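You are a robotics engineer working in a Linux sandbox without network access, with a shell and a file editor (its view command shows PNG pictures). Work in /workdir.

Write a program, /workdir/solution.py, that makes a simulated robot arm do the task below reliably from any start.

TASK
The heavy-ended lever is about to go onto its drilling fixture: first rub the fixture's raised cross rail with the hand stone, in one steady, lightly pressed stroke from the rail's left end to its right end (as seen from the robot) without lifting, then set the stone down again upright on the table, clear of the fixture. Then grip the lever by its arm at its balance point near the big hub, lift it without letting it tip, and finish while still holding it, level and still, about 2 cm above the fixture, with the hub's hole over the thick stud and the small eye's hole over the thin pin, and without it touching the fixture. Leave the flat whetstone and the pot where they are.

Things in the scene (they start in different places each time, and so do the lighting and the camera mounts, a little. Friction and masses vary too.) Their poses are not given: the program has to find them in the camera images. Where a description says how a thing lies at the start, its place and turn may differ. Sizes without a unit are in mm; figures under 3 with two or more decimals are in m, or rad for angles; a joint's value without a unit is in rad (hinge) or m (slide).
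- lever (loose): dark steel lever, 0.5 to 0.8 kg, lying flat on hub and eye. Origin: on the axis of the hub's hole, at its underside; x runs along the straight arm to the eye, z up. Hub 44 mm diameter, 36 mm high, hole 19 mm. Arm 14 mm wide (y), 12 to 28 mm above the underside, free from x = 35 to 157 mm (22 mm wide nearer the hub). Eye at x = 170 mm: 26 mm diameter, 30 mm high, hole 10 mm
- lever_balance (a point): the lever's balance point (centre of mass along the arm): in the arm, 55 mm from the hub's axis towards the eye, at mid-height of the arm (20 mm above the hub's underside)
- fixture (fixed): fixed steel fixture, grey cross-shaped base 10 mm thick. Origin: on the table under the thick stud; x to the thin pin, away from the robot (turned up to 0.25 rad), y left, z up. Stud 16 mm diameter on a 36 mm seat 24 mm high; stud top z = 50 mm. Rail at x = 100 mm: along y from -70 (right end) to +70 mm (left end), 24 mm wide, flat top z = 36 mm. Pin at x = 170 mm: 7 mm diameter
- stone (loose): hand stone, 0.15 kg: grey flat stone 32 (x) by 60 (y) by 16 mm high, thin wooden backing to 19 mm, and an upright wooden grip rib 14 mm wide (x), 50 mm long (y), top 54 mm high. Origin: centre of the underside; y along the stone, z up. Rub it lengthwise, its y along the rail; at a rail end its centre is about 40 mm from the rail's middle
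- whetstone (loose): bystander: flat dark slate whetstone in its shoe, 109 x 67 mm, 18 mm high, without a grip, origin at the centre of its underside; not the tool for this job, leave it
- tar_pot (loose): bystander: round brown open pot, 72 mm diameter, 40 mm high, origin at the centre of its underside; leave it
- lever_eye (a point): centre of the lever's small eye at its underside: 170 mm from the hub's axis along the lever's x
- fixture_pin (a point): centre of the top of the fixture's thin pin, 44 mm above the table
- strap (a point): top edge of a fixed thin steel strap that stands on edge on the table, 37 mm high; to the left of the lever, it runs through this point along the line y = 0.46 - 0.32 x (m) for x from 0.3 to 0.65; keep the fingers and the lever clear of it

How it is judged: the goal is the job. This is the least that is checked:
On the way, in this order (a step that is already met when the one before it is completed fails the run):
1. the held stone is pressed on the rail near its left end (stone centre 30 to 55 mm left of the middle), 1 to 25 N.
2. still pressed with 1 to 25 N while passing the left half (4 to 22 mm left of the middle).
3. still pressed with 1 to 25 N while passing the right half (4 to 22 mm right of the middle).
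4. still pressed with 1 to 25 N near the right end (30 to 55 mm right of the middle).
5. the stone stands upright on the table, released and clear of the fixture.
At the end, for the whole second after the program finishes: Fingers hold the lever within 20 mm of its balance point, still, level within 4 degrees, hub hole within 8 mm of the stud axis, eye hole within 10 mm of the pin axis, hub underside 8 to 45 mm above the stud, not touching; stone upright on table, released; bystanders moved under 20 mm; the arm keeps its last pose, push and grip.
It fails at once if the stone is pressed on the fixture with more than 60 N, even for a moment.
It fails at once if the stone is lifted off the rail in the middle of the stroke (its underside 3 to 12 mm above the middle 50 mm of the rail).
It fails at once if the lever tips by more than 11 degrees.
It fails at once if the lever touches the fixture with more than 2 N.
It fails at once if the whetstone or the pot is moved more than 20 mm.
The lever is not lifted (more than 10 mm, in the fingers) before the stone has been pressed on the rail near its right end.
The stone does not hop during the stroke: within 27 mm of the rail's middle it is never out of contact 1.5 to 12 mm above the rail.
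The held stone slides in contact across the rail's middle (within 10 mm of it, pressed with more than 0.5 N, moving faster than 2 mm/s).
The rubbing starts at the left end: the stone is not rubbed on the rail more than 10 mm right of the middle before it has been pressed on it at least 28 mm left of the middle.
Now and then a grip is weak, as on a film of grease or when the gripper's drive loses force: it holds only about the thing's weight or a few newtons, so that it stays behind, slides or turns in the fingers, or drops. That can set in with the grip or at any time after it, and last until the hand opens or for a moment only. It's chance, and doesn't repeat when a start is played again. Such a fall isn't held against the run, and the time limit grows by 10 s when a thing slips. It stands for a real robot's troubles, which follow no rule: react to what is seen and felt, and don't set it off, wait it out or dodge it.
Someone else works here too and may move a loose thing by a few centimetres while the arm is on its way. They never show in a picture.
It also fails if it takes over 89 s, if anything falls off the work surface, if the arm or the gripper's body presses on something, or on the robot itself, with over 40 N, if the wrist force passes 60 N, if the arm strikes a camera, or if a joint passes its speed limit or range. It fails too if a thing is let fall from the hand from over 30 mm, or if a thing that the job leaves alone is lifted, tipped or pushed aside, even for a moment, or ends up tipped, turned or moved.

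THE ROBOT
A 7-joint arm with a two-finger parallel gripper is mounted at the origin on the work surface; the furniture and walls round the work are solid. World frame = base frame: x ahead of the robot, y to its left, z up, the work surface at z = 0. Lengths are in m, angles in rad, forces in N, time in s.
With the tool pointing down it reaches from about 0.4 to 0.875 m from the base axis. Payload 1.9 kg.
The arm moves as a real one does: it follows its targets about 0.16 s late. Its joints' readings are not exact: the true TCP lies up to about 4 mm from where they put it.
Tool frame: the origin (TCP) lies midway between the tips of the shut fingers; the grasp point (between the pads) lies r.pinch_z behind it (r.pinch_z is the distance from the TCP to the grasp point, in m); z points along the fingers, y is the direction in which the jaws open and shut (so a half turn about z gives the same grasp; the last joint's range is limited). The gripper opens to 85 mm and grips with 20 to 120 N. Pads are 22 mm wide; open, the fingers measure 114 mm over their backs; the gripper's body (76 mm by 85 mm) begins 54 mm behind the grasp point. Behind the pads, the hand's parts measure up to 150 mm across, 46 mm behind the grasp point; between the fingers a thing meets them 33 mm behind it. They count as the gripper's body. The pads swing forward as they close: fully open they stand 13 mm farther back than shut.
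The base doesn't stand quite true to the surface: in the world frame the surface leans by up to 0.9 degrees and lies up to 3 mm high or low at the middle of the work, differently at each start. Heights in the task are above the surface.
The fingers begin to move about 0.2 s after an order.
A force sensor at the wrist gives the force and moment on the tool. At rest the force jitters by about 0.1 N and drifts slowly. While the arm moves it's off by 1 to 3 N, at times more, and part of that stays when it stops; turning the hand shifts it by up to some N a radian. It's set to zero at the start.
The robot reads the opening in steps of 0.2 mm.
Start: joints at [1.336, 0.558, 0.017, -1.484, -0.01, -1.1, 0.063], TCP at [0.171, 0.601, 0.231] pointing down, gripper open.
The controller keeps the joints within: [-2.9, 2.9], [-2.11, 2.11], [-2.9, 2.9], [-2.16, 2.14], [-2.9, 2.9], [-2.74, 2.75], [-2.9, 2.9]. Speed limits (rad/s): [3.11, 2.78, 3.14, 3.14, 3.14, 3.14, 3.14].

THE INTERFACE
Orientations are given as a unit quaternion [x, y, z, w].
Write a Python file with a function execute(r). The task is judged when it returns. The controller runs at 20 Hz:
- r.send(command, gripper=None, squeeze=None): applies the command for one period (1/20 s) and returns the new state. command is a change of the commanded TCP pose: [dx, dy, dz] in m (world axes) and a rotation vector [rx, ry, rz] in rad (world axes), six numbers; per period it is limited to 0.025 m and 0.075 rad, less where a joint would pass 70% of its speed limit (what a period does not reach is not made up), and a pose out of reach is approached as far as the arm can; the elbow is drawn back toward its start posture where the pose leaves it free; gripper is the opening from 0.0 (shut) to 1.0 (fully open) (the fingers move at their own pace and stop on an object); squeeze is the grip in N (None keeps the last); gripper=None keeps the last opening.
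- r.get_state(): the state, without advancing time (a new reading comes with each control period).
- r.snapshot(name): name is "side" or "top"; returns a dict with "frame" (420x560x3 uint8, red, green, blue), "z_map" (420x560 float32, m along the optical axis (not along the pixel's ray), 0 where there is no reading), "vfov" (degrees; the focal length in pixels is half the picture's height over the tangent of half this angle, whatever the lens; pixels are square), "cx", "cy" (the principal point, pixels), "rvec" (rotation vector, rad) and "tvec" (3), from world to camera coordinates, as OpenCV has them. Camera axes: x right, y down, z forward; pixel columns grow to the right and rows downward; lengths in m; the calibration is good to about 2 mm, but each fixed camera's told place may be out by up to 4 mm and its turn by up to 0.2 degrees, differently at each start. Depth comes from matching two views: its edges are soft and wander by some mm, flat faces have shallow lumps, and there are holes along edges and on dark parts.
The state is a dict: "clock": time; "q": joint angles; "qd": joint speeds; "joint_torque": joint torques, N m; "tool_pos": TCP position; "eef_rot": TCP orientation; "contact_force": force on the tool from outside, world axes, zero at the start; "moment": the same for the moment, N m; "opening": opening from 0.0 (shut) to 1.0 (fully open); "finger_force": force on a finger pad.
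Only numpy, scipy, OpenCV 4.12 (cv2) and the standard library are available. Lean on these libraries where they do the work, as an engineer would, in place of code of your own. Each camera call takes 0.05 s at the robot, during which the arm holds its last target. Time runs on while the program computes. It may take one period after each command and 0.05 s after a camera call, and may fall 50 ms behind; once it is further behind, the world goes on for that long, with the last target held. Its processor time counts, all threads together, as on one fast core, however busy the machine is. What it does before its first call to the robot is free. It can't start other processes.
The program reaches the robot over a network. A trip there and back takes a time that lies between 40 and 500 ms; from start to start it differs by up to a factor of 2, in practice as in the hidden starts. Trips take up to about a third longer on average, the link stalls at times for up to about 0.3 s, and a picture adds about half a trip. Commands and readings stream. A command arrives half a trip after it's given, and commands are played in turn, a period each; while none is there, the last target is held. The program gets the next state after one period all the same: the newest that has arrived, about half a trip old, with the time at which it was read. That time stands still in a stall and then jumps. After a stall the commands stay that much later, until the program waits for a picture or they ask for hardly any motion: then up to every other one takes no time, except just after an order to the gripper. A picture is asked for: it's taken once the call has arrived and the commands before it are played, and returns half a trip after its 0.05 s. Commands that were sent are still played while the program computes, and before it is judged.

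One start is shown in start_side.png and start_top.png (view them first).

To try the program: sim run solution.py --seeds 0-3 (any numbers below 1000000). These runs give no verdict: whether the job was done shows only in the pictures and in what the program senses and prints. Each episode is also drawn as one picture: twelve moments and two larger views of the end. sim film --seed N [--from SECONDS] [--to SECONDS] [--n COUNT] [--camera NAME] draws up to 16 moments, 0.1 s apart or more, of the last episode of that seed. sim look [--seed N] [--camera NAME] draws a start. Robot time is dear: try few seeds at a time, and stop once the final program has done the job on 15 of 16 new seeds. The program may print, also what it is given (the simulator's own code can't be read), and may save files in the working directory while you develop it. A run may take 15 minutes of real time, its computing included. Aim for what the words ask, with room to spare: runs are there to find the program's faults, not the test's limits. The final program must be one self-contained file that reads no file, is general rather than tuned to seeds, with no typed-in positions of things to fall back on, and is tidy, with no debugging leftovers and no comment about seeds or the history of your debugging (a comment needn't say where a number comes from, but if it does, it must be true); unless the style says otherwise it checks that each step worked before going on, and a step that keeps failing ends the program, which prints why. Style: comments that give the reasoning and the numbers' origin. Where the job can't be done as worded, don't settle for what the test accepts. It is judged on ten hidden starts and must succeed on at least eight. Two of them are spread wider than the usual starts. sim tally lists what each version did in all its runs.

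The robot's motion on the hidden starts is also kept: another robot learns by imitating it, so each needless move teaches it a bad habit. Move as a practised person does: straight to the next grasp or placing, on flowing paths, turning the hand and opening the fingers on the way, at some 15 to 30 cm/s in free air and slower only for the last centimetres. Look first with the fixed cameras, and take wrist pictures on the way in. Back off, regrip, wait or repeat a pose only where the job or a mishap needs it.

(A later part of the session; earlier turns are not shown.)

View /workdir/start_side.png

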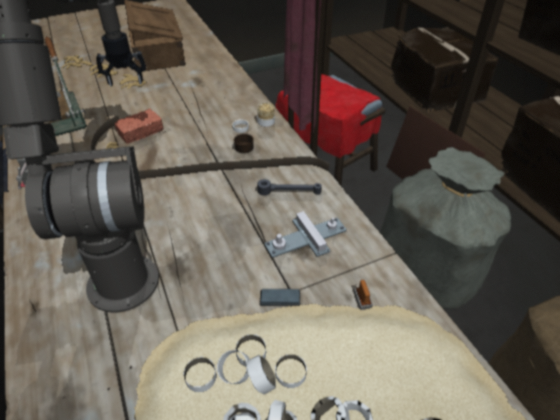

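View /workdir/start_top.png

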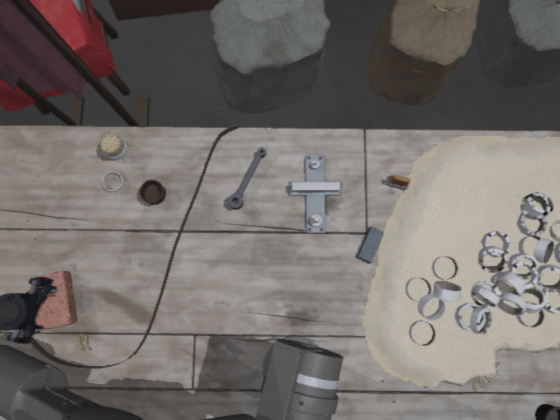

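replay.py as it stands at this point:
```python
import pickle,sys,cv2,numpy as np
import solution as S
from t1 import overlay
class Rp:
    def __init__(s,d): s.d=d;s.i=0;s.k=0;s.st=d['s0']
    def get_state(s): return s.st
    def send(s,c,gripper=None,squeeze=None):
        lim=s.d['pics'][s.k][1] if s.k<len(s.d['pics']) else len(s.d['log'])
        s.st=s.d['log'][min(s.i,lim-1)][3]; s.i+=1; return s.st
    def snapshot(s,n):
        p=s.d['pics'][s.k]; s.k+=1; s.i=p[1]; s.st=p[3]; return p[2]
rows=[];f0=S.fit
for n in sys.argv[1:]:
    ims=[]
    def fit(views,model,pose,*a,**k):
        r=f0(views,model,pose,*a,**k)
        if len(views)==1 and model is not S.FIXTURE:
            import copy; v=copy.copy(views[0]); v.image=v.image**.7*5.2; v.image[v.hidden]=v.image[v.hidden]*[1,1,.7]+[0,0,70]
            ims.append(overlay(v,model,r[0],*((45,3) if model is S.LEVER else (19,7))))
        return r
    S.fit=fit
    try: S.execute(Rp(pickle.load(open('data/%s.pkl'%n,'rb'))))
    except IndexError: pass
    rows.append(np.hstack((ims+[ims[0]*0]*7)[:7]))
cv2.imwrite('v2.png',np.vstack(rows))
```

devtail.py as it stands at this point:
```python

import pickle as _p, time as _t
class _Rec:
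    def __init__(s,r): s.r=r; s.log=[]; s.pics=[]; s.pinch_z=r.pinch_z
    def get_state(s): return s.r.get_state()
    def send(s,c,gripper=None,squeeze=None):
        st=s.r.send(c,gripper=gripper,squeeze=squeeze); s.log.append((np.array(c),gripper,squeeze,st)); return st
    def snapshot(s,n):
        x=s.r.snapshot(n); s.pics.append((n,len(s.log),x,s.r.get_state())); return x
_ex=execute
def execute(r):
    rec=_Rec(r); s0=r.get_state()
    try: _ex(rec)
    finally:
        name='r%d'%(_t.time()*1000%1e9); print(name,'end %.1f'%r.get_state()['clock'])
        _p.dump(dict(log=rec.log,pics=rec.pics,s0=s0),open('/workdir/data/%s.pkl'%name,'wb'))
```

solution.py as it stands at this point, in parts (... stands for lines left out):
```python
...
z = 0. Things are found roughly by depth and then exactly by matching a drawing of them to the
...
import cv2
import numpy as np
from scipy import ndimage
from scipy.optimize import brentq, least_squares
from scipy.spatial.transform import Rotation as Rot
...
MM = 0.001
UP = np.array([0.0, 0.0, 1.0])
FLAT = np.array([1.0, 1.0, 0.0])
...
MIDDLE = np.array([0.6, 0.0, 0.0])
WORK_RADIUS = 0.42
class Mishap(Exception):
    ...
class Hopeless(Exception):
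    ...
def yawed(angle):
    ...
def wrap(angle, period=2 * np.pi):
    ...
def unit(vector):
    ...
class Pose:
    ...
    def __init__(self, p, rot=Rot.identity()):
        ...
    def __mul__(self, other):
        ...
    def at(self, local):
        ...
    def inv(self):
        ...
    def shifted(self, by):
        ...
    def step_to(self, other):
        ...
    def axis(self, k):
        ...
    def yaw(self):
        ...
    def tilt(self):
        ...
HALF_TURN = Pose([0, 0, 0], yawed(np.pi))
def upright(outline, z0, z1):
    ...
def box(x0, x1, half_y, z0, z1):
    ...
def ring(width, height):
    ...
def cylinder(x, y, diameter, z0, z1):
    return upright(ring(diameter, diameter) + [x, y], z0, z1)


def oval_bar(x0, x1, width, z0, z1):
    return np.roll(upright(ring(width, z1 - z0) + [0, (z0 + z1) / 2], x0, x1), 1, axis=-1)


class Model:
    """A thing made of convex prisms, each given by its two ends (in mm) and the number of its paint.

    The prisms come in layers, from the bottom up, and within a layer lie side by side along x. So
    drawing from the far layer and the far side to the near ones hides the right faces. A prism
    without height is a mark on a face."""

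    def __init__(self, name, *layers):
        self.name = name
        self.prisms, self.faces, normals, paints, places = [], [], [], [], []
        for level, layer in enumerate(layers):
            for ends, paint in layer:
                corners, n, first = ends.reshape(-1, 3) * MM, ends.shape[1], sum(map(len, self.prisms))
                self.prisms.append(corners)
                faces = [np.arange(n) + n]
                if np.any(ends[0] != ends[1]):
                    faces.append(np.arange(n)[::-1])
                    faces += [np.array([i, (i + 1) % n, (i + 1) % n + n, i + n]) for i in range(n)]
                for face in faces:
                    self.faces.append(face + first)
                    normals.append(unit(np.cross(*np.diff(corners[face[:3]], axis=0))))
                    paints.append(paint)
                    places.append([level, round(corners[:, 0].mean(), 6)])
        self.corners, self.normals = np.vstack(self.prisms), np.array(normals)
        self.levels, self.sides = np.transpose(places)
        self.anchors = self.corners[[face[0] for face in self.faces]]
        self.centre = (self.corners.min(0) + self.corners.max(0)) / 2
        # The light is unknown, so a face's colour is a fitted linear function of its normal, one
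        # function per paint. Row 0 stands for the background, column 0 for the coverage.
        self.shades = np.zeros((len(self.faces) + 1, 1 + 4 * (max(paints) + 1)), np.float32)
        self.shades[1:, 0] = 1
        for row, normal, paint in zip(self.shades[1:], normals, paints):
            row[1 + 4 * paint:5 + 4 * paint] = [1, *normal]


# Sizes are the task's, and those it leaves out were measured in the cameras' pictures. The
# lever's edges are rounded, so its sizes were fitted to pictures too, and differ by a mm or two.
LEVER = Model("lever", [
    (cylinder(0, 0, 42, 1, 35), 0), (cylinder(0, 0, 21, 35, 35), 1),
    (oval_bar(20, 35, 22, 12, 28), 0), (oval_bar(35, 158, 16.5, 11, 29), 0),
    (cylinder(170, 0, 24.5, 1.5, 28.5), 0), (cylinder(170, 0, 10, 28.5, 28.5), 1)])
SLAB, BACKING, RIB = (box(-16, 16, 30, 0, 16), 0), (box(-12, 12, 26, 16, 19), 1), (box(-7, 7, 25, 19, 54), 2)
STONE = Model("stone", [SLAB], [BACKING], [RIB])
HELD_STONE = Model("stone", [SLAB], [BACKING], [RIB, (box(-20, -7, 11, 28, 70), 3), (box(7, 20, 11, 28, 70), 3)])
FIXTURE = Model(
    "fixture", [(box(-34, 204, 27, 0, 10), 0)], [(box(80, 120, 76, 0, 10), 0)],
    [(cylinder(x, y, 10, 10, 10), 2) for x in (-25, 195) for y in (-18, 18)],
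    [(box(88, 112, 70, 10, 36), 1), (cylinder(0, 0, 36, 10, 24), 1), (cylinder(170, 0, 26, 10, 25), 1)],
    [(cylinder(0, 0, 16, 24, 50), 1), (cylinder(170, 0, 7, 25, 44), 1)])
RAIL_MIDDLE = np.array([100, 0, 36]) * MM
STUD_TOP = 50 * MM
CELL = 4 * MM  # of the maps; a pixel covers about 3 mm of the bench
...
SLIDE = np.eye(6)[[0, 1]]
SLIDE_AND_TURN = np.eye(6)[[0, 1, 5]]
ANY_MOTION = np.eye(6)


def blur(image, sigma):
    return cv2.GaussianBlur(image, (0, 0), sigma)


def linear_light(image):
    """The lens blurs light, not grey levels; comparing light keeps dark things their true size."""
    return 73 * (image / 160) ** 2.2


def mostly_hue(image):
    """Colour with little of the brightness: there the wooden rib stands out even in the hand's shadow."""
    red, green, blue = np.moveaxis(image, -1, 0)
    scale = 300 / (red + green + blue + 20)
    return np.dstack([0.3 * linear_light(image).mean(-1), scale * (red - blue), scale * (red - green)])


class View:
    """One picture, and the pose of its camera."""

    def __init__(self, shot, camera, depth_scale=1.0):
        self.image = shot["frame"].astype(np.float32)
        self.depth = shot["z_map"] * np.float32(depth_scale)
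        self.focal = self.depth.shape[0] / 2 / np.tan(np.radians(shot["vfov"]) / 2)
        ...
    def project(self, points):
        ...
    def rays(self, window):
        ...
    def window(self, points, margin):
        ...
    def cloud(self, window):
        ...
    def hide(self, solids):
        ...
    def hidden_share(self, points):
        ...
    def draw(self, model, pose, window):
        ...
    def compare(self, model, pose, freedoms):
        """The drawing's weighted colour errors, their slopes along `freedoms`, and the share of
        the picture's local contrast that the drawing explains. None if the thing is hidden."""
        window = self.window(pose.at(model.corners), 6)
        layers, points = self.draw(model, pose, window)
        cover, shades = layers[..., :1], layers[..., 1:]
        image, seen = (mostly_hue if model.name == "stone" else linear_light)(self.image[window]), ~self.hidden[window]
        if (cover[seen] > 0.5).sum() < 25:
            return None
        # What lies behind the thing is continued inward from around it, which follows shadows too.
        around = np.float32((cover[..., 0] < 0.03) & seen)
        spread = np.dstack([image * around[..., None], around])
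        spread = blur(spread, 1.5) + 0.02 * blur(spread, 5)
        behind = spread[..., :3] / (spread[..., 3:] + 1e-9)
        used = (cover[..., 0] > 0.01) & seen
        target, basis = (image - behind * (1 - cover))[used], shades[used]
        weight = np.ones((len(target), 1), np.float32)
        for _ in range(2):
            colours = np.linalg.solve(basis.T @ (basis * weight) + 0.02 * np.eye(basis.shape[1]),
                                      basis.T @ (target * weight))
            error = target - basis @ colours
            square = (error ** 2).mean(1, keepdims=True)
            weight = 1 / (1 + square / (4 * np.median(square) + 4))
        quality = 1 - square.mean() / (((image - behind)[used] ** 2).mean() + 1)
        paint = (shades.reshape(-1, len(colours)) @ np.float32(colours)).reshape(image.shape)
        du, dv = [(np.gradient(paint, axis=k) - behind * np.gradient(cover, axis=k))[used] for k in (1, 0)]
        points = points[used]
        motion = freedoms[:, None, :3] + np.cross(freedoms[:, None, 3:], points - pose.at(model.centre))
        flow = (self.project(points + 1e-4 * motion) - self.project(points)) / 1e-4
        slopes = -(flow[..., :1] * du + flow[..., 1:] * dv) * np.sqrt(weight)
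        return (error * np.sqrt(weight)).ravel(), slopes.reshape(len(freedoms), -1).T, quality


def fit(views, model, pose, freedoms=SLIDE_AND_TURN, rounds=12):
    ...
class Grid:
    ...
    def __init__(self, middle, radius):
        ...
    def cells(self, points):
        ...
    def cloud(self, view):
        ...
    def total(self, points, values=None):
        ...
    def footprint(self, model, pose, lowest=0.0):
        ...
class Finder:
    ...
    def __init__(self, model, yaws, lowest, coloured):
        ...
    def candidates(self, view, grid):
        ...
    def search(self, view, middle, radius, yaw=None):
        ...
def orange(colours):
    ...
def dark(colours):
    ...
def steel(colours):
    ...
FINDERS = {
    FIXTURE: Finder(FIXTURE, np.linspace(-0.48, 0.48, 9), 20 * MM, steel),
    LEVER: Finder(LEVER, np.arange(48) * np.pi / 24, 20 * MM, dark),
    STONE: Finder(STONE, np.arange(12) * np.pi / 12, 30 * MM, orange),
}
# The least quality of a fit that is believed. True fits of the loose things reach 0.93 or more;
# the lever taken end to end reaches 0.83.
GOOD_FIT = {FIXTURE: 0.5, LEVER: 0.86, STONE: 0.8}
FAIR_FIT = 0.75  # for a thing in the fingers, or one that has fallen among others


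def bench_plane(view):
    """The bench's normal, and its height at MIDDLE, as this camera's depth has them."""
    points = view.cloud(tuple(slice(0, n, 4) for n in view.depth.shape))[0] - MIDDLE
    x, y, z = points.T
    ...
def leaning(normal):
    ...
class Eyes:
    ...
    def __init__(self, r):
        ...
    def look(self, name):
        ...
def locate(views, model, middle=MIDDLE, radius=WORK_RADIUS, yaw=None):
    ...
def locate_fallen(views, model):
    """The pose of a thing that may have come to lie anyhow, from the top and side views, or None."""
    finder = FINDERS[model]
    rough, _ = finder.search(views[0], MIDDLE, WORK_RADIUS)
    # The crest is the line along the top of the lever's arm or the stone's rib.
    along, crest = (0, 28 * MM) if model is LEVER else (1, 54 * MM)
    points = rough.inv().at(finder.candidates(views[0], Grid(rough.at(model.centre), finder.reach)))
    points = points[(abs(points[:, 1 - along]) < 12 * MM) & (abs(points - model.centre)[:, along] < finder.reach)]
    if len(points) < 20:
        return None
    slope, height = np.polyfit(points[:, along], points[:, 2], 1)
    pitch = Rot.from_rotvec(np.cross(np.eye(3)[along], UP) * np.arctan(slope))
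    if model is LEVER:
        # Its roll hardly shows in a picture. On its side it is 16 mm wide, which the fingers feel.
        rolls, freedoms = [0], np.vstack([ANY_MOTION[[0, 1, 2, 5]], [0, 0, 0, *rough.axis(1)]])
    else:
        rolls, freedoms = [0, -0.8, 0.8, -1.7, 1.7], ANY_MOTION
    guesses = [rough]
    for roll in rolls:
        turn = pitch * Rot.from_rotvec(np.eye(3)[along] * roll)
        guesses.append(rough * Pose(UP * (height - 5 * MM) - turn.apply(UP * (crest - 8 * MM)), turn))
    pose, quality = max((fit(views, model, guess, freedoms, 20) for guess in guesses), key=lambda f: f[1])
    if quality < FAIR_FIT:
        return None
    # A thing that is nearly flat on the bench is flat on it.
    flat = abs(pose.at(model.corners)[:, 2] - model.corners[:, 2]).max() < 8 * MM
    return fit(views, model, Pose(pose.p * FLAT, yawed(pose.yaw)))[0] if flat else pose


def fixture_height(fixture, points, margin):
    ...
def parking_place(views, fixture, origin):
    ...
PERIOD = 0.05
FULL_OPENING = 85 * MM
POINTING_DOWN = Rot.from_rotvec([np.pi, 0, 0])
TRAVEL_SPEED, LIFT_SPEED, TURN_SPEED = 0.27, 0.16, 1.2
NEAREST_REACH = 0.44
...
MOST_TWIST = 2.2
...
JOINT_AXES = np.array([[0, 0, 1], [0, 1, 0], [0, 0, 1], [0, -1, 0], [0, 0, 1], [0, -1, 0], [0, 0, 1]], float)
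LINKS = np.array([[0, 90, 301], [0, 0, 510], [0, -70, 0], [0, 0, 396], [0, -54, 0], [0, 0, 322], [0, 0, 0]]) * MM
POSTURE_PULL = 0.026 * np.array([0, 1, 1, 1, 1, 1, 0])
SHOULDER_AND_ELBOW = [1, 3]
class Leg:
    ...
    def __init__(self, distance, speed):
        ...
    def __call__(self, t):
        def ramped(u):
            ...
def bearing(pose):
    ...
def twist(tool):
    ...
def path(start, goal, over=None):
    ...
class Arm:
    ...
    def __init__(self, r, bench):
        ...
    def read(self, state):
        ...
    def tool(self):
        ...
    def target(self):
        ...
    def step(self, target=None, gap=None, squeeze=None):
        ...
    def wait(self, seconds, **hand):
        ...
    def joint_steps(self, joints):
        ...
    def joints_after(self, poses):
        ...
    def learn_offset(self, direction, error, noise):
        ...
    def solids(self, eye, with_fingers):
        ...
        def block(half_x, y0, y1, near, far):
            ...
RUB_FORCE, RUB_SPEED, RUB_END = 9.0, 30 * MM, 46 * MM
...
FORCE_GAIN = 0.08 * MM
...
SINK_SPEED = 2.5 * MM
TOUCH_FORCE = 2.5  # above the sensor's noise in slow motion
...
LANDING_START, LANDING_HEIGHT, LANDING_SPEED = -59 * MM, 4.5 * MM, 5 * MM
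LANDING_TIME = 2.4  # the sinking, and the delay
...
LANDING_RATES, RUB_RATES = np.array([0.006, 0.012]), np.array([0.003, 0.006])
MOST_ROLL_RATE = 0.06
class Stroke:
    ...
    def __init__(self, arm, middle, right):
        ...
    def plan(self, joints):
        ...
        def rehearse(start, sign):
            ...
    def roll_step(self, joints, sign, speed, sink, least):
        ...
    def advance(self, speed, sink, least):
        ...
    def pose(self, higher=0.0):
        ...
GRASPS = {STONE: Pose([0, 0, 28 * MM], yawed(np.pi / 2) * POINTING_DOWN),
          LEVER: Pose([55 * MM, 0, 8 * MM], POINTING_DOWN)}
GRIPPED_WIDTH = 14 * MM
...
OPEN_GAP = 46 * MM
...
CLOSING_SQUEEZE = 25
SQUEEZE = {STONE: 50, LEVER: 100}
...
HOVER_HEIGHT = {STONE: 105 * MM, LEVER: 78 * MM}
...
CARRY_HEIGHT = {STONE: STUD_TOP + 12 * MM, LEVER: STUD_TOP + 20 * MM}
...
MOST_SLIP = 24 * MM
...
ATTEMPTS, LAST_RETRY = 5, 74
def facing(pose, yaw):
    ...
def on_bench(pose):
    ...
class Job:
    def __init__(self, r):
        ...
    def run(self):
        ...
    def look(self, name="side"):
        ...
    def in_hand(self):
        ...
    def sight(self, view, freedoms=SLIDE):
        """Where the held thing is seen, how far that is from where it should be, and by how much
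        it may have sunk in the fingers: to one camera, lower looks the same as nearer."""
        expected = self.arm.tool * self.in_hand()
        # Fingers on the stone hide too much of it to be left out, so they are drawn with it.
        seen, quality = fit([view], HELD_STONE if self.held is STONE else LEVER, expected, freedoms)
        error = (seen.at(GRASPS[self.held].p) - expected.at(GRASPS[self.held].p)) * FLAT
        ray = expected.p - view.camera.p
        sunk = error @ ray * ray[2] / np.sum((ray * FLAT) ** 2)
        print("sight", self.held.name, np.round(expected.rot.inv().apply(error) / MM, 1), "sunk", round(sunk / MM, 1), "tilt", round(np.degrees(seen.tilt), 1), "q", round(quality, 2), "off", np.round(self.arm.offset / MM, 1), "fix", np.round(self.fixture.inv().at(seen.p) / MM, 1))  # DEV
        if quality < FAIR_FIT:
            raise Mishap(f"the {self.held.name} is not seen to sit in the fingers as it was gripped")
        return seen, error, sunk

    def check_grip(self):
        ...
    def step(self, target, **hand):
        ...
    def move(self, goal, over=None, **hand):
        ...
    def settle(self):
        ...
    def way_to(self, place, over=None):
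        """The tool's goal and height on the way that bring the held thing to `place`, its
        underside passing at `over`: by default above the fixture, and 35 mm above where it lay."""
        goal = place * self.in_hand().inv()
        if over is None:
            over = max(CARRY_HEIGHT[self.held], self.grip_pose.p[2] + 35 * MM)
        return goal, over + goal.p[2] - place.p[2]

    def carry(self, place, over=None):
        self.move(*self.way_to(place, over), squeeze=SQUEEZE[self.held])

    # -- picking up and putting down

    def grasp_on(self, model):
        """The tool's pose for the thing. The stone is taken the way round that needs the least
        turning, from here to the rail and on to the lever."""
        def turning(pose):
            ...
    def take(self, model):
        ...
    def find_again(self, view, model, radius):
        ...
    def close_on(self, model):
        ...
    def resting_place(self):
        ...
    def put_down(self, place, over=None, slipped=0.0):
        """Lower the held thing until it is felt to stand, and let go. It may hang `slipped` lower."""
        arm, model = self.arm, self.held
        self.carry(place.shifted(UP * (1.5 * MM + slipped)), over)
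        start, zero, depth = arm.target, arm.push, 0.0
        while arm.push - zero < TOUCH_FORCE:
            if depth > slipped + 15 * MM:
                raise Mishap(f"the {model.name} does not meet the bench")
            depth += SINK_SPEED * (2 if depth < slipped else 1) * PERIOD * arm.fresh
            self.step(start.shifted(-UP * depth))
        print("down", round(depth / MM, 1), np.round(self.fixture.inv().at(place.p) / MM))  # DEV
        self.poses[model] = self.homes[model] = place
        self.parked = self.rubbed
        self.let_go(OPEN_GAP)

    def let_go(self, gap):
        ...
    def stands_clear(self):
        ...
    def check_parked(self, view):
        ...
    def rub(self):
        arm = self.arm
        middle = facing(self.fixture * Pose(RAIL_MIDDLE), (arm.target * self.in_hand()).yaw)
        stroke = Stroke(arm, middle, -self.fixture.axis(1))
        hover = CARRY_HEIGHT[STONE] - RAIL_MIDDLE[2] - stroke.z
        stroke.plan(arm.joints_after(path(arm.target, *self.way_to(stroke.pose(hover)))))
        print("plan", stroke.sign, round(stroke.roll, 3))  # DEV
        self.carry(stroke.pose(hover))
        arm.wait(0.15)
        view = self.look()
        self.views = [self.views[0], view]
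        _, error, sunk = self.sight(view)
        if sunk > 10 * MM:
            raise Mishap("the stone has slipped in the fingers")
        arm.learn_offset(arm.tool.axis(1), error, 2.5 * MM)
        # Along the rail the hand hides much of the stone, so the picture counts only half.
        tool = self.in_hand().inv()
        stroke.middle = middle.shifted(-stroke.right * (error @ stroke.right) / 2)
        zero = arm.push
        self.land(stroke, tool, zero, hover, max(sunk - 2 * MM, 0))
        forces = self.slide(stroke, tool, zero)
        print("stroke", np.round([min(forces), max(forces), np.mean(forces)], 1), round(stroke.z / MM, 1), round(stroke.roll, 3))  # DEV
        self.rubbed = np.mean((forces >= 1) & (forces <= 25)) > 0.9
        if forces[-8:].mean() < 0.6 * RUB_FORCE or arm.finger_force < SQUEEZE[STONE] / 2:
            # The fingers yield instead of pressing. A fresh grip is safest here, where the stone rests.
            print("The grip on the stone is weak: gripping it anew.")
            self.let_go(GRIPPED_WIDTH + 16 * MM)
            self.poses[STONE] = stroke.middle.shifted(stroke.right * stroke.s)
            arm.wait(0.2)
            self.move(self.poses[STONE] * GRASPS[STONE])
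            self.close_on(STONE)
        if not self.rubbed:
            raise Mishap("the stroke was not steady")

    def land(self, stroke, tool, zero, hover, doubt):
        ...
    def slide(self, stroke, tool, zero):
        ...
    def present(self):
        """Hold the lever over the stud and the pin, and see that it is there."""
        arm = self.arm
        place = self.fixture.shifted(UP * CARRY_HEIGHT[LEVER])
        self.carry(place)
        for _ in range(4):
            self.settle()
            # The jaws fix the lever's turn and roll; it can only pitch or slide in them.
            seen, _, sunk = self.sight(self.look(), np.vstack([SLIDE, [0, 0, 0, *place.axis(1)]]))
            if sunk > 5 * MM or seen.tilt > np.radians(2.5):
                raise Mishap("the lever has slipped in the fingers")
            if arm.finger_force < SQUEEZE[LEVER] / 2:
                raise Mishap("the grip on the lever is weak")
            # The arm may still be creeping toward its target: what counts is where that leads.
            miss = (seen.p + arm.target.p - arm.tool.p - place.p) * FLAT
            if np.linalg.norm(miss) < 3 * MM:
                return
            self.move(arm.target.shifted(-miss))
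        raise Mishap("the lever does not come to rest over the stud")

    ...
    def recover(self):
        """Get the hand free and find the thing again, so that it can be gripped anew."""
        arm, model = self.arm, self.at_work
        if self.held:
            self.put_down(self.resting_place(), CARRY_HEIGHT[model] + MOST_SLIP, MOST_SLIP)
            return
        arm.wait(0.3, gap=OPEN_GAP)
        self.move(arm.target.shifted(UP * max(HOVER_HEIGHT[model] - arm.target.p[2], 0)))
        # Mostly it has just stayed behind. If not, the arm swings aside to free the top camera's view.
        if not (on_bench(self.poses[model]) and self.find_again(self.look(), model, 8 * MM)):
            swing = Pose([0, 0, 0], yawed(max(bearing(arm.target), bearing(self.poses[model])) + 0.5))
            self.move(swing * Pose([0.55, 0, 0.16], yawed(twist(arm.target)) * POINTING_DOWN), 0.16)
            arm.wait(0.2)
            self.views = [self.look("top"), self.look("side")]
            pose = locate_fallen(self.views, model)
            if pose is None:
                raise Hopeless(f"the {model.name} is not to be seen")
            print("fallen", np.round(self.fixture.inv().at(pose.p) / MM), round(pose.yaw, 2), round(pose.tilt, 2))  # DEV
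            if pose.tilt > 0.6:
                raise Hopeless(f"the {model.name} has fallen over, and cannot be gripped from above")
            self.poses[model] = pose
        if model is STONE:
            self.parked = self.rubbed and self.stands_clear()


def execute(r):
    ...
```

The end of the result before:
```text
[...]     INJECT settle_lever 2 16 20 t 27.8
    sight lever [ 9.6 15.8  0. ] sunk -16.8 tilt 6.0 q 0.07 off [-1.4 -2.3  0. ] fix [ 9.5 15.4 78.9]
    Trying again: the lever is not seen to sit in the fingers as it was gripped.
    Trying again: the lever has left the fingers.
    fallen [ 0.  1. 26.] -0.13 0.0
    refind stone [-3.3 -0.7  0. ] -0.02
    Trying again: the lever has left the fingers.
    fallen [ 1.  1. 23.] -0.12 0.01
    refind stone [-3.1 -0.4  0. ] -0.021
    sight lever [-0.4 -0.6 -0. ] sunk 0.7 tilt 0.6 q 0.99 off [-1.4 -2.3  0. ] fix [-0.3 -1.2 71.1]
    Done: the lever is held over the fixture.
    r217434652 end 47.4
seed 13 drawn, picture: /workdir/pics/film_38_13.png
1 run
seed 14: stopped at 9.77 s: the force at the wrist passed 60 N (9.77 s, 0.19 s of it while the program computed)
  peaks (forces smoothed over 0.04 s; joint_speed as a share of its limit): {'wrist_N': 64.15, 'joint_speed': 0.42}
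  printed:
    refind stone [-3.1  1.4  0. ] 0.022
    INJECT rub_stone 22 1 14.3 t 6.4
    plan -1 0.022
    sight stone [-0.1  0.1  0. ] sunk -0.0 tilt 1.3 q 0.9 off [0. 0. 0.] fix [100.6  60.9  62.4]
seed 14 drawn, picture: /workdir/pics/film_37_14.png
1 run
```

```bash
cd /workdir; ls -t data | head -4; cat > t12.py <<'E'
import pickle,sys,numpy as np,glob,os
for f in sorted(glob.glob('data/r2174*.pkl')+glob.glob('data/r2173*.pkl')):
    d=pickle.load(open(f,'rb'));L=d['log'];print(f,len(L))
    if len(L)<300:
        C=d['s0']['tool_pos']+np.cumsum([l[0][:3] for l in L],0)
        print(' '.join('%.1f/%.0f/%.1f'%(l[3]['tool_pos'][2]*1e3,l[3]['contact_force'][2],l[3]['opening']*85) for l in L[100:]))
        os.system('python3 replay.py %s'%f[5:-4])
E
python3 t12.py; sim film --seed 14 --from 7.3 --to 9.8 --n 12 --camera side
```

```text
r217434652.pkl
r217215379.pkl
r216812215.pkl
r216803144.pkl
data/r217434652.pkl 825
picture: /workdir/pics/part_1_14.png
```

View /workdir/pics/part_1_14.png

```bash
cd /workdir; python3 - <<'E'
import pickle
d=pickle.load(open('data/r217434652.pkl','rb'));L=d['log'];print([(p[0],p[1]) for p in d['pics']])
for a,b in((385,410),(585,640)):
  print(' '.join('%d:%.1f/%.0f/%.1f/%.0f'%(k,l[3]['tool_pos'][2]*1e3,l[3]['contact_force'][2],l[3]['opening']*85,l[3]['finger_force']) for k,l in enumerate(L) if a<k<b))
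E
```

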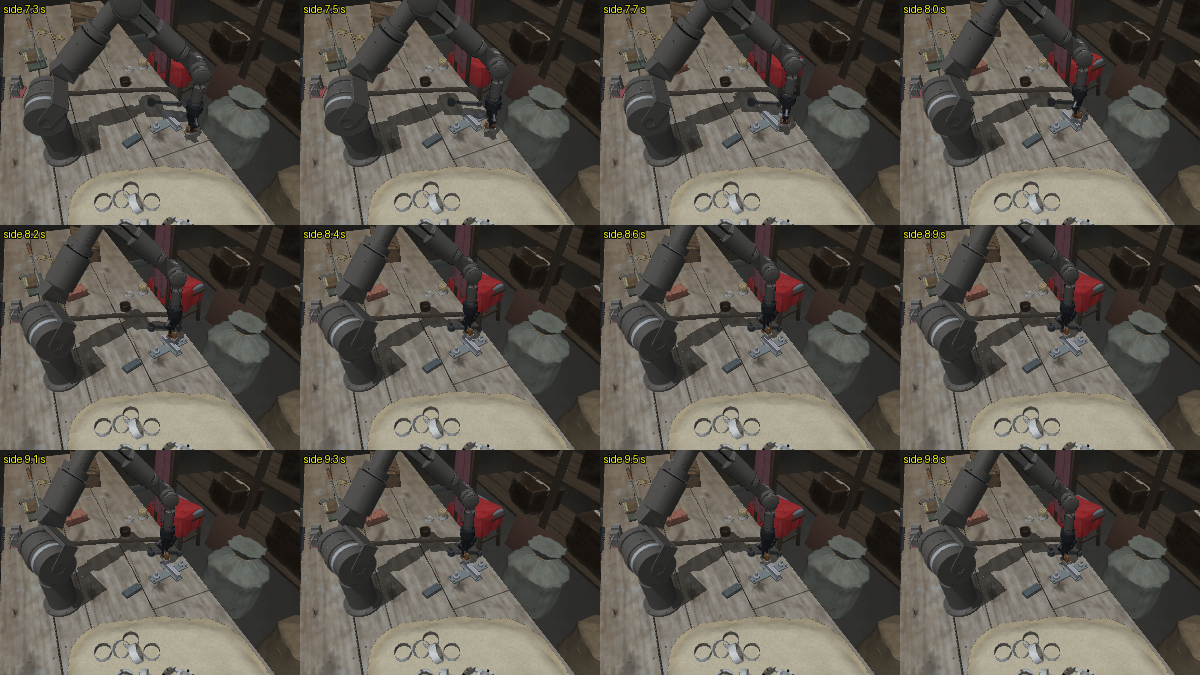

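```text
[('top', 0), ('side', 0), ('side', 77), ('side', 148), ('side', 366), ('side', 395), ('side', 421), ('side', 431), ('side', 460), ('side', 504), ('side', 533), ('top', 587), ('side', 587), ('side', 635), ('top', 735), ('side', 735), ('side', 766), ('side', 825)]
386:11.8/-1/46.0/0 387:11.2/-0/46.0/0 388:11.0/0/46.0/0 389:11.1/0/46.0/0 390:11.1/-0/41.4/0 391:11.2/-0/34.0/0 392:11.3/0/26.7/0 393:11.3/4/19.1/4 394:11.5/7/13.3/26 395:11.1/-1/13.6/11 396:11.3/-1/13.6/11 397:11.4/-1/13.6/11 398:11.5/-1/13.6/11 399:11.6/-1/13.6/11 400:11.7/-1/13.6/11 401:11.9/-1/13.6/11 402:12.2/-1/13.6/11 403:13.0/-2/13.6/11 404:15.6/-2/13.6/10 405:19.3/-1/13.6/8 406:26.7/-1/13.3/7 407:33.1/0/7.8/0 408:38.5/0/2.5/0 409:50.8/0/0.0/0
586:164.8/-0/46.0/0 587:164.6/0/46.0/0 588:164.5/0/46.0/0 589:164.5/0/46.0/0 590:164.5/0/46.0/0 591:164.5/0/46.0/0 592:164.5/0/46.0/0 593:164.5/0/46.0/0 594:164.5/0/46.0/0 595:164.5/0/46.0/0 596:164.5/1/46.0/0 597:163.2/0/46.0/0 598:161.0/1/46.0/0 599:159.2/1/46.0/0 600:157.9/-0/46.0/0 601:157.0/-1/46.0/0 602:156.3/-0/46.0/0 603:155.6/0/46.0/0 604:154.0/1/46.0/0 605:152.7/-0/46.0/0 606:151.1/-0/46.0/0 607:149.5/1/46.0/0 608:148.2/1/46.0/0 609:146.4/1/46.0/0 610:145.3/-0/46.0/0 611:143.4/1/46.0/0 612:142.2/0/46.0/0 613:141.2/0/46.0/0 614:140.6/1/46.0/0 615:140.1/1/46.0/0 616:138.8/-0/46.0/0 617:137.3/1/46.0/0 618:136.0/1/46.0/0 619:133.9/1/46.0/0 620:131.7/1/46.0/0 621:129.5/1/46.0/0 622:127.4/1/46.0/0 623:124.7/1/46.0/0 624:123.0/-0/46.0/0 625:121.5/1/46.0/0 626:120.0/1/46.0/0 627:118.5/-1/46.0/0 628:116.9/-2/46.0/0 629:115.3/-1/46.0/0 630:113.8/0/46.0/0 631:112.2/0/46.0/0 632:110.7/-0/46.0/0 633:109.3/0/46.0/0 634:108.2/1/46.0/0 635:105.1/0/46.0/0 636:105.1/-0/46.0/0 637:105.1/-0/46.0/0 638:105.1/0/46.0/0 639:105.0/-0/46.0/0
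```

```bash
cd /workdir; python3 - <<'E'
import pickle
d=pickle.load(open('data/r217434652.pkl','rb'));L=d['log']
print(' '.join('%d:%.1f/%.0f/%.1f/%.0f'%(k,l[3]['tool_pos'][2]*1e3,l[3]['contact_force'][2],l[3]['opening']*85,l[3]['finger_force']) for k,l in enumerate(L) if 658<k<690))
E
cat > t13.py <<'E'
import pickle,sys,cv2,numpy as np,types,io,contextlib,glob
np.set_printoptions(linewidth=200,suppress=True)
import solution as S
from solution import *
cases=[]
for f in sorted(glob.glob('data/r216[478]*.pkl')+glob.glob('data/r217*.pkl')):
    d=pickle.load(open(f,'rb'))
    class R0:
        k=0
        def snapshot(s,n): s.k+=1; return d['pics'][s.k-1][2]
        def get_state(s): return d['pics'][s.k-1][3]
    r=R0();E=Eyes(r);A=Arm(r,E.bench);r.k=3;v=E.look('side');A.read(r.get_state());v.hide(A.solids(v.camera.p,False))
    cases.append((v,A.tool*GRASPS[STONE].inv()))
def model(fz,grey,flat):
    fing=[(box(-20,-7,11,28+fz,70+fz),3),(box(7,20,11,28+fz,70+fz),3)] if fz is not None else []
    m=Model('stone',[SLAB],[BACKING],[RIB,*fing])
    if grey: m.shades[:,1:5]=0; m.shades[:,13:]=0
    if flat: m.shades[:,6:9]=0;m.shades[:,10:12]=0
    if flat==2: m.shades[:,9]+=m.shades[:,5]; m.shades[:,5]=0; m.shades[:,12]=0
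    return m
def mk(w):
    def f(im):
        r,g,b=np.moveaxis(im,-1,0); sc=300/(r+g+b+20)
        return np.dstack([w*S.linear_light(im).mean(-1),sc*(r-b),sc*(r-g)])
    return f
def sunk(v,p,x):
    e=(x.p-p.p)*FLAT;ray=p.p-v.camera.p;return e@ray*ray[2]/np.sum((ray*FLAT)**2)*1e3
for name,w,fing,grey,flat in (('now',.3,1,0,0),('grey',0,1,1,0),('grey flat',0,1,1,1),('grey flat2',0,1,1,2),('nofing',.3,0,0,0),('nofing grey',0,0,1,0)):
    S.mostly_hue=mk(w);print(name)
    for dl in (0,6,12,18):
        m=model(-dl if fing else None,grey,flat);o=[];Q=[]
        for v,p in cases:
            p=p.shifted(UP*dl*MM);x,q=fit([v],m,p,SLIDE);o.append(sunk(v,p,x));Q.append(q)
        print('  ',dl,np.round(o),'sd %.1f'%np.std(o),'q %.2f %.2f'%(np.min(Q),np.mean(Q)))
E
export OMP_NUM_THREADS=1 OPENBLAS_NUM_THREADS=1; python3 t13.py; sim tally | tail -8
```

```text
659:34.9/-0/40.2/0 660:34.8/-0/34.0/0 661:34.7/-0/26.7/0 662:34.7/-0/17.9/0 663:34.6/-3/13.3/29 664:34.6/-5/13.3/28 665:34.6/-4/13.3/28 666:34.6/-2/13.3/28 667:34.6/-1/13.3/29 668:34.6/1/13.1/30 669:34.5/2/13.1/30 670:34.8/-3/13.1/30 671:35.6/-3/13.1/30 672:37.3/-2/13.1/30 673:40.0/-2/13.1/30 674:43.1/-2/12.9/30 675:48.5/-2/12.4/30 676:53.7/-0/8.0/0 677:59.0/1/0.9/0 678:64.3/1/0.0/0 679:69.3/0/0.0/0 680:72.6/1/0.0/0 681:75.6/0/0.0/0 682:76.9/0/0.0/0 683:77.3/0/0.0/0 684:77.5/0/0.0/0 685:77.6/0/1.4/0 686:77.7/-0/9.7/0 687:77.8/0/15.6/0 688:77.8/0/26.9/0 689:77.9/-0/34.3/0
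now
   0 [-8. -3.  0. -0.  1. -1. -5.  0. -2. -2. -6. -2. -1. -3.] sd 2.4 q 0.88 0.94
   6 [-3.  2.  3.  4.  6.  4. -2.  2.  3.  2. -2.  1. -0.  1.] sd 2.5 q 0.87 0.93
   12 [ 1. -3.  3. -4. -3. 10.  2.  1. -0. -0. -0.  5.  4.  5.] sd 3.6 q 0.84 0.90
   18 [ 6. -2. -2.  1. -1. -5.  8. -0.  0. -3.  5.  6. -3. -4.] sd 3.9 q 0.78 0.87
grey
   0 [-7. -3.  1.  1.  0. -1. -4.  2. -1. -0. -4. -1. -1. -3.] sd 2.4 q 0.72 0.90
   6 [-3.  2.  5.  6.  6.  3. -2.  3.  5.  2. -2.  1. -0.  1.] sd 2.8 q 0.69 0.88
   12 [ 1.  1. 10. 10.  9.  7.  1.  6.  6.  7.  0.  5.  6.  7.] sd 3.3 q 0.63 0.85
   18 [ 6.  3. 12. 11. 10. 10.  8.  5.  6.  4.  6. 10. 12.  6.] sd 2.8 q 0.43 0.77
grey flat
   0 [-8. -0.  0.  3.  1. -1. -6.  3.  0. -2. -7. -4. -4. -2.] sd 3.3 q 0.72 0.90
   6 [-3.  5.  5.  9.  7.  5. -1.  9.  6.  4. -2.  1.  1.  3.] sd 3.6 q 0.69 0.88
   12 [ 2. 11. 11. 14. 13. 11.  5. 14.  9. 10.  3.  6.  6.  9.] sd 3.7 q 0.65 0.86
   18 [ 7. 16. 15. 17. 14. 17. 10. 20.  9. 14.  8. 10. 11. 13.] sd 3.8 q 0.64 0.84
grey flat2
   0 [-10.  -2.  -0.   1.  -1.  -2.  -8.   2.  -1.  -3.  -9.  -6.  -5.  -3.] sd 3.7 q 0.73 0.89
   6 [-4.  3.  5.  7.  5.  4. -2.  8.  5.  3. -4.  0.  1.  2.] sd 3.7 q 0.69 0.88
   12 [ 1.  9. 11. 13. 11. 10.  4. 14. 11.  9.  2.  6.  7.  8.] sd 3.8 q 0.65 0.86
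   18 [ 7. 15. 16. 19. 17. 16. 10. 20. 17. 15.  7. 11. 12. 14.] sd 3.9 q 0.63 0.85
nofing
   0 [-11.  -4.  -3.  -3.   1.  -2.  -7.  -0.  -0.  -4. -10.  -2.  -5.  -3.] sd 3.3 q 0.85 0.93
   6 [-5.  2.  3.  1.  5.  4. -2.  5.  5.  1. -5. -0. -2.  1.] sd 3.3 q 0.85 0.93
   12 [ 0.  0. -2. -3. -4.  9.  4.  4. -3. -1.  0.  4.  1.  6.] sd 3.7 q 0.78 0.92
   18 [ 6. -2. -1.  2.  0.  7.  6.  1.  2. -3.  5.  1. -4. -3.] sd 3.5 q 0.74 0.87
nofing grey
   0 [-11.  -4.  -2.  -1.   1.  -2.  -7.   1.   1.  -4. -11.  -2.  -5.  -4.] sd 3.7 q 0.83 0.90
   6 [-5.  0.  4.  4.  5.  3. -2.  6.  6.  1. -5. -1. -1.  1.] sd 3.6 q 0.84 0.91
   12 [ 0.  5.  9.  7. 11.  9.  4. 12. 10.  6.  0.  4.  5.  7.] sd 3.5 q 0.83 0.91
   18 [ 6.  7. 11. 10. 11. 10.  7.  6.  9.  8.  4. 10.  7.  9.] sd 2.1 q 0.32 0.76
version 7, dev.py: 4 runs, on seeds 2,5-7; peak wrist force 36 N, highest fall 0 mm, largest shift of a thing to be left alone 0 mm
version 8, dev.py: 8 runs, on seeds 8-15; peak wrist force 26 N, highest fall 0 mm, largest shift of a thing to be left alone 0 mm
version 9, devf15.py: 1 runs, on seeds 15; peak wrist force 23 N, highest fall 1 mm, largest shift of a thing to be left alone 0 mm
version 10, devf12.py: 1 runs, on seeds 12; peak wrist force 64 N, highest fall 41 mm, largest shift of a thing to be left alone 0 mm
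version 11, devf15.py: 1 runs, on seeds 15; peak wrist force 26 N, highest fall 33 mm, largest shift of a thing to be left alone 0 mm
version 12, devf14.py: 1 runs, on seeds 14; peak wrist force 64 N, highest fall 0 mm, largest shift of a thing to be left alone 0 mm
version 13, devf13.py: 1 runs, on seeds 13; peak wrist force 32 N, highest fall 22 mm, largest shift of a thing to be left alone 0 mm
The program as it stands hasn't run.
```

```bash
cd /workdir; python3 - <<'E'
s=open('solution.py').read()
def rep(a,b):
    global s
    assert a in s,a
    s=s.replace(a,b)
# move the colour features ahead of the models
a=s.index("def linear_light");b=s.index("class View:"); s=s[:a]+s[b:]
rep("class Model:",'''def light(image):
    """The lens blurs light, not grey levels; comparing light keeps dark things their true size."""
    return 73 * (image / 160) ** 2.2


def hue(image):
    """Colour without brightness: in it the wooden rib stands out even in the hand's shadow."""
    return 300 * (image[..., :1] - image[..., 1:]) / (image.sum(-1, keepdims=True) + 20)


def mostly_hue(image):
    return np.dstack([0.3 * light(image).mean(-1), hue(image)])


class Model:''')
rep('''    without height is a mark on a face."""

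    def __init__(self, name, *layers):
        self.name = name
''','''    without height is a mark on a face. Drawing and picture are compared in `channels`."""

    def __init__(self, name, channels, *layers):
        self.name, self.channels = name, channels
''')
a=s.index("        # The light is unknown");b=s.index("# Sizes are the task's")
s=s[:a]+'''        # The lighting is unknown, so a face's colour is a fitted linear function of its normal, one
        # function per paint. Hue does not depend on the normal, and grey (no paint) has none.
        # Row 0 stands for the background, column 0 for the coverage.
        terms = np.c_[np.ones(len(paints)), self.normals][:, :1 if channels is hue else 4]
        columns = [terms * np.c_[[p == paint for p in paints]] for paint in set(paints) - {None}]
        self.shades = np.pad(np.hstack([terms[:, :1], *columns]), [(1, 0), (0, 0)]).astype(np.float32)


'''+s[b:]
rep('Model("lever", [','Model("lever", light, [')
a=s.index("SLAB, BACKING, RIB =");b=s.index("FIXTURE = Model(")
s=s[:a]+'''SLAB, BACKING, RIB = box(-16, 16, 30, 0, 16), box(-12, 12, 26, 16, 19), box(-7, 7, 25, 19, 54)
STONE = Model("stone", mostly_hue, [(SLAB, 0)], [(BACKING, 1)], [(RIB, 2)])
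# Fingers on the stone hide too much of it to be left out of the picture, so they are drawn with it.
HELD_STONE = Model("stone", hue, [(SLAB, None)], [(BACKING, 0)],
                   [(RIB, 1), (box(-20, -7, 11, 28, 70), None), (box(7, 20, 11, 28, 70), None)])
'''+s[b:]
rep('    "fixture", [(box(-34','    "fixture", light, [(box(-34')
rep('(mostly_hue if model.name == "stone" else linear_light)(self.image[window])','model.channels(self.image[window])')
rep("behind = spread[..., :3] / (spread[..., 3:] + 1e-9)","behind = spread[..., :-1] / (spread[..., -1:] + 1e-9)")
rep('''        # Fingers on the stone hide too much of it to be left out, so they are drawn with it.
        seen, quality = fit([view], HELD_STONE if self.held is STONE else LEVER, expected, freedoms)''','''        model = HELD_STONE if self.held is STONE else LEVER
        seen, quality = fit([view], model, expected, freedoms)''')
rep("if quality < FAIR_FIT:\n            raise","if quality < FAIR_FIT[model]:\n            raise")
rep("if quality < FAIR_FIT:\n        return None","if quality < FAIR_FIT[model]:\n        return None")
rep("FAIR_FIT = 0.75  # for a thing in the fingers, or one that has fallen among others","# The same for a thing in the fingers, or one that has fallen among others.\nFAIR_FIT = {LEVER: 0.75, STONE: 0.75, HELD_STONE: 0.45}")
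rep("if sunk > 10 * MM:","if sunk > 9 * MM:")
rep("max(sunk - 2 * MM, 0))","max(sunk + MM, 0))")
rep("# Along the rail the hand hides much of the stone, so the picture counts only half.","# Along the rail the picture is good only to 3 or 4 mm, so it counts half.")
rep("        stroke.middle = middle.shifted(-stroke.right * (error @ stroke.right) / 2)\n        zero = arm.push\n","        stroke.middle = middle.shifted(-stroke.right * (error @ stroke.right) / 2)\n        zero = arm.push\n")
rep("        tool = self.in_hand().inv()\n        stroke.middle","        stroke.middle")
rep("        zero = arm.push\n        self.land","        tool, zero = self.in_hand().inv(), arm.push\n        self.land")

# feel a weak grip on the way
rep('''    def carry(self, place, over=None):
        self.move(*self.way_to(place, over), squeeze=SQUEEZE[self.held])
''','''    def grip_is_weak(self):
        return self.arm.finger_force < 0.7 * SQUEEZE[self.held]

    def carry(self, place):
        """Lift the thing just gripped and bring it over the fixture, but not with a weak grip."""
        # The full squeeze is felt within 0.5 s of the order.
        squeezed = self.arm.clock + 0.7
        for pose in path(self.arm.target, *self.way_to(place)):
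            self.step(pose, squeeze=SQUEEZE[self.held])
            if self.arm.clock > squeezed and self.grip_is_weak():
                raise Mishap(f"the grip on the {self.held.name} is weak")
''')
rep("        self.carry(place.shifted(UP * (1.5 * MM + slipped)), over)\n","        self.move(*self.way_to(place.shifted(UP * (1.5 * MM + slipped)), over), squeeze=SQUEEZE[model])\n")
rep("or arm.finger_force < SQUEEZE[STONE] / 2:","or self.grip_is_weak():")
rep("if arm.finger_force < SQUEEZE[LEVER] / 2:","if self.grip_is_weak():")
rep('''        if self.held:
            self.put_down(self.resting_place(), CARRY_HEIGHT[model] + MOST_SLIP, MOST_SLIP)
            return
        arm.wait(0.3, gap=OPEN_GAP)
''','''        if self.held:
            # Still near where it stood, it goes straight back. If not, it must clear the fixture
            # even if it hangs low.
            pose = arm.target * self.in_hand()
            if np.linalg.norm((pose.p - self.homes[model].p) * FLAT) < 0.04:
                self.put_down(self.homes[model], 0, min(pose.p[2], MOST_SLIP))
            else:
                self.put_down(self.resting_place(), CARRY_HEIGHT[model] + MOST_SLIP, MOST_SLIP)
            return
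        arm.wait(0.3, gap=OPEN_GAP)
''')
open('solution.py','w').write(s)
t=open('devtail.py').read()
t=t.replace("s.pics.append((n,len(s.log),x,s.r.get_state())); return x","s.pics.append((n,len(s.log),x,s.r.get_state())); return x")
open('devtail.py','w').write(t)
E
python3 replay.py r216421898 r216483277 r216482727 r216485985 r216747993 r216743837 r216743269 r216744503 r216803144 r216801390 r216798324 r216812215 | grep -E "sight stone|Try|Stop" | cut -c1-100; python3 - <<'E'
import pickle,glob,numpy as np
for f in sorted(glob.glob('/workdir/data/r216[78]*.pkl')):
    L=pickle.load(open(f,'rb'))['log']
    for sq in (50,100):
        i=[k for k,l in enumerate(L) if l[2]==sq][0]; t0=L[i-1][3]['clock']
        pics=pickle.load(open(f,'rb'))['pics']; t0=max([t0]+[p[3]['clock'] for p in pics if p[1]==i])
        j=next(k for k in range(i,len(L)) if L[k][3]['finger_force']>.7*sq)
        print('%.2f/%.0f'%(L[j][3]['clock']-t0,min(l[3]['finger_force'] for l in L[j+2:j+40])),end=' ')
E
```

```text
Still running in the background as job /tmp/bash_jobs.1000/71731184a31d (pid 2534).
```

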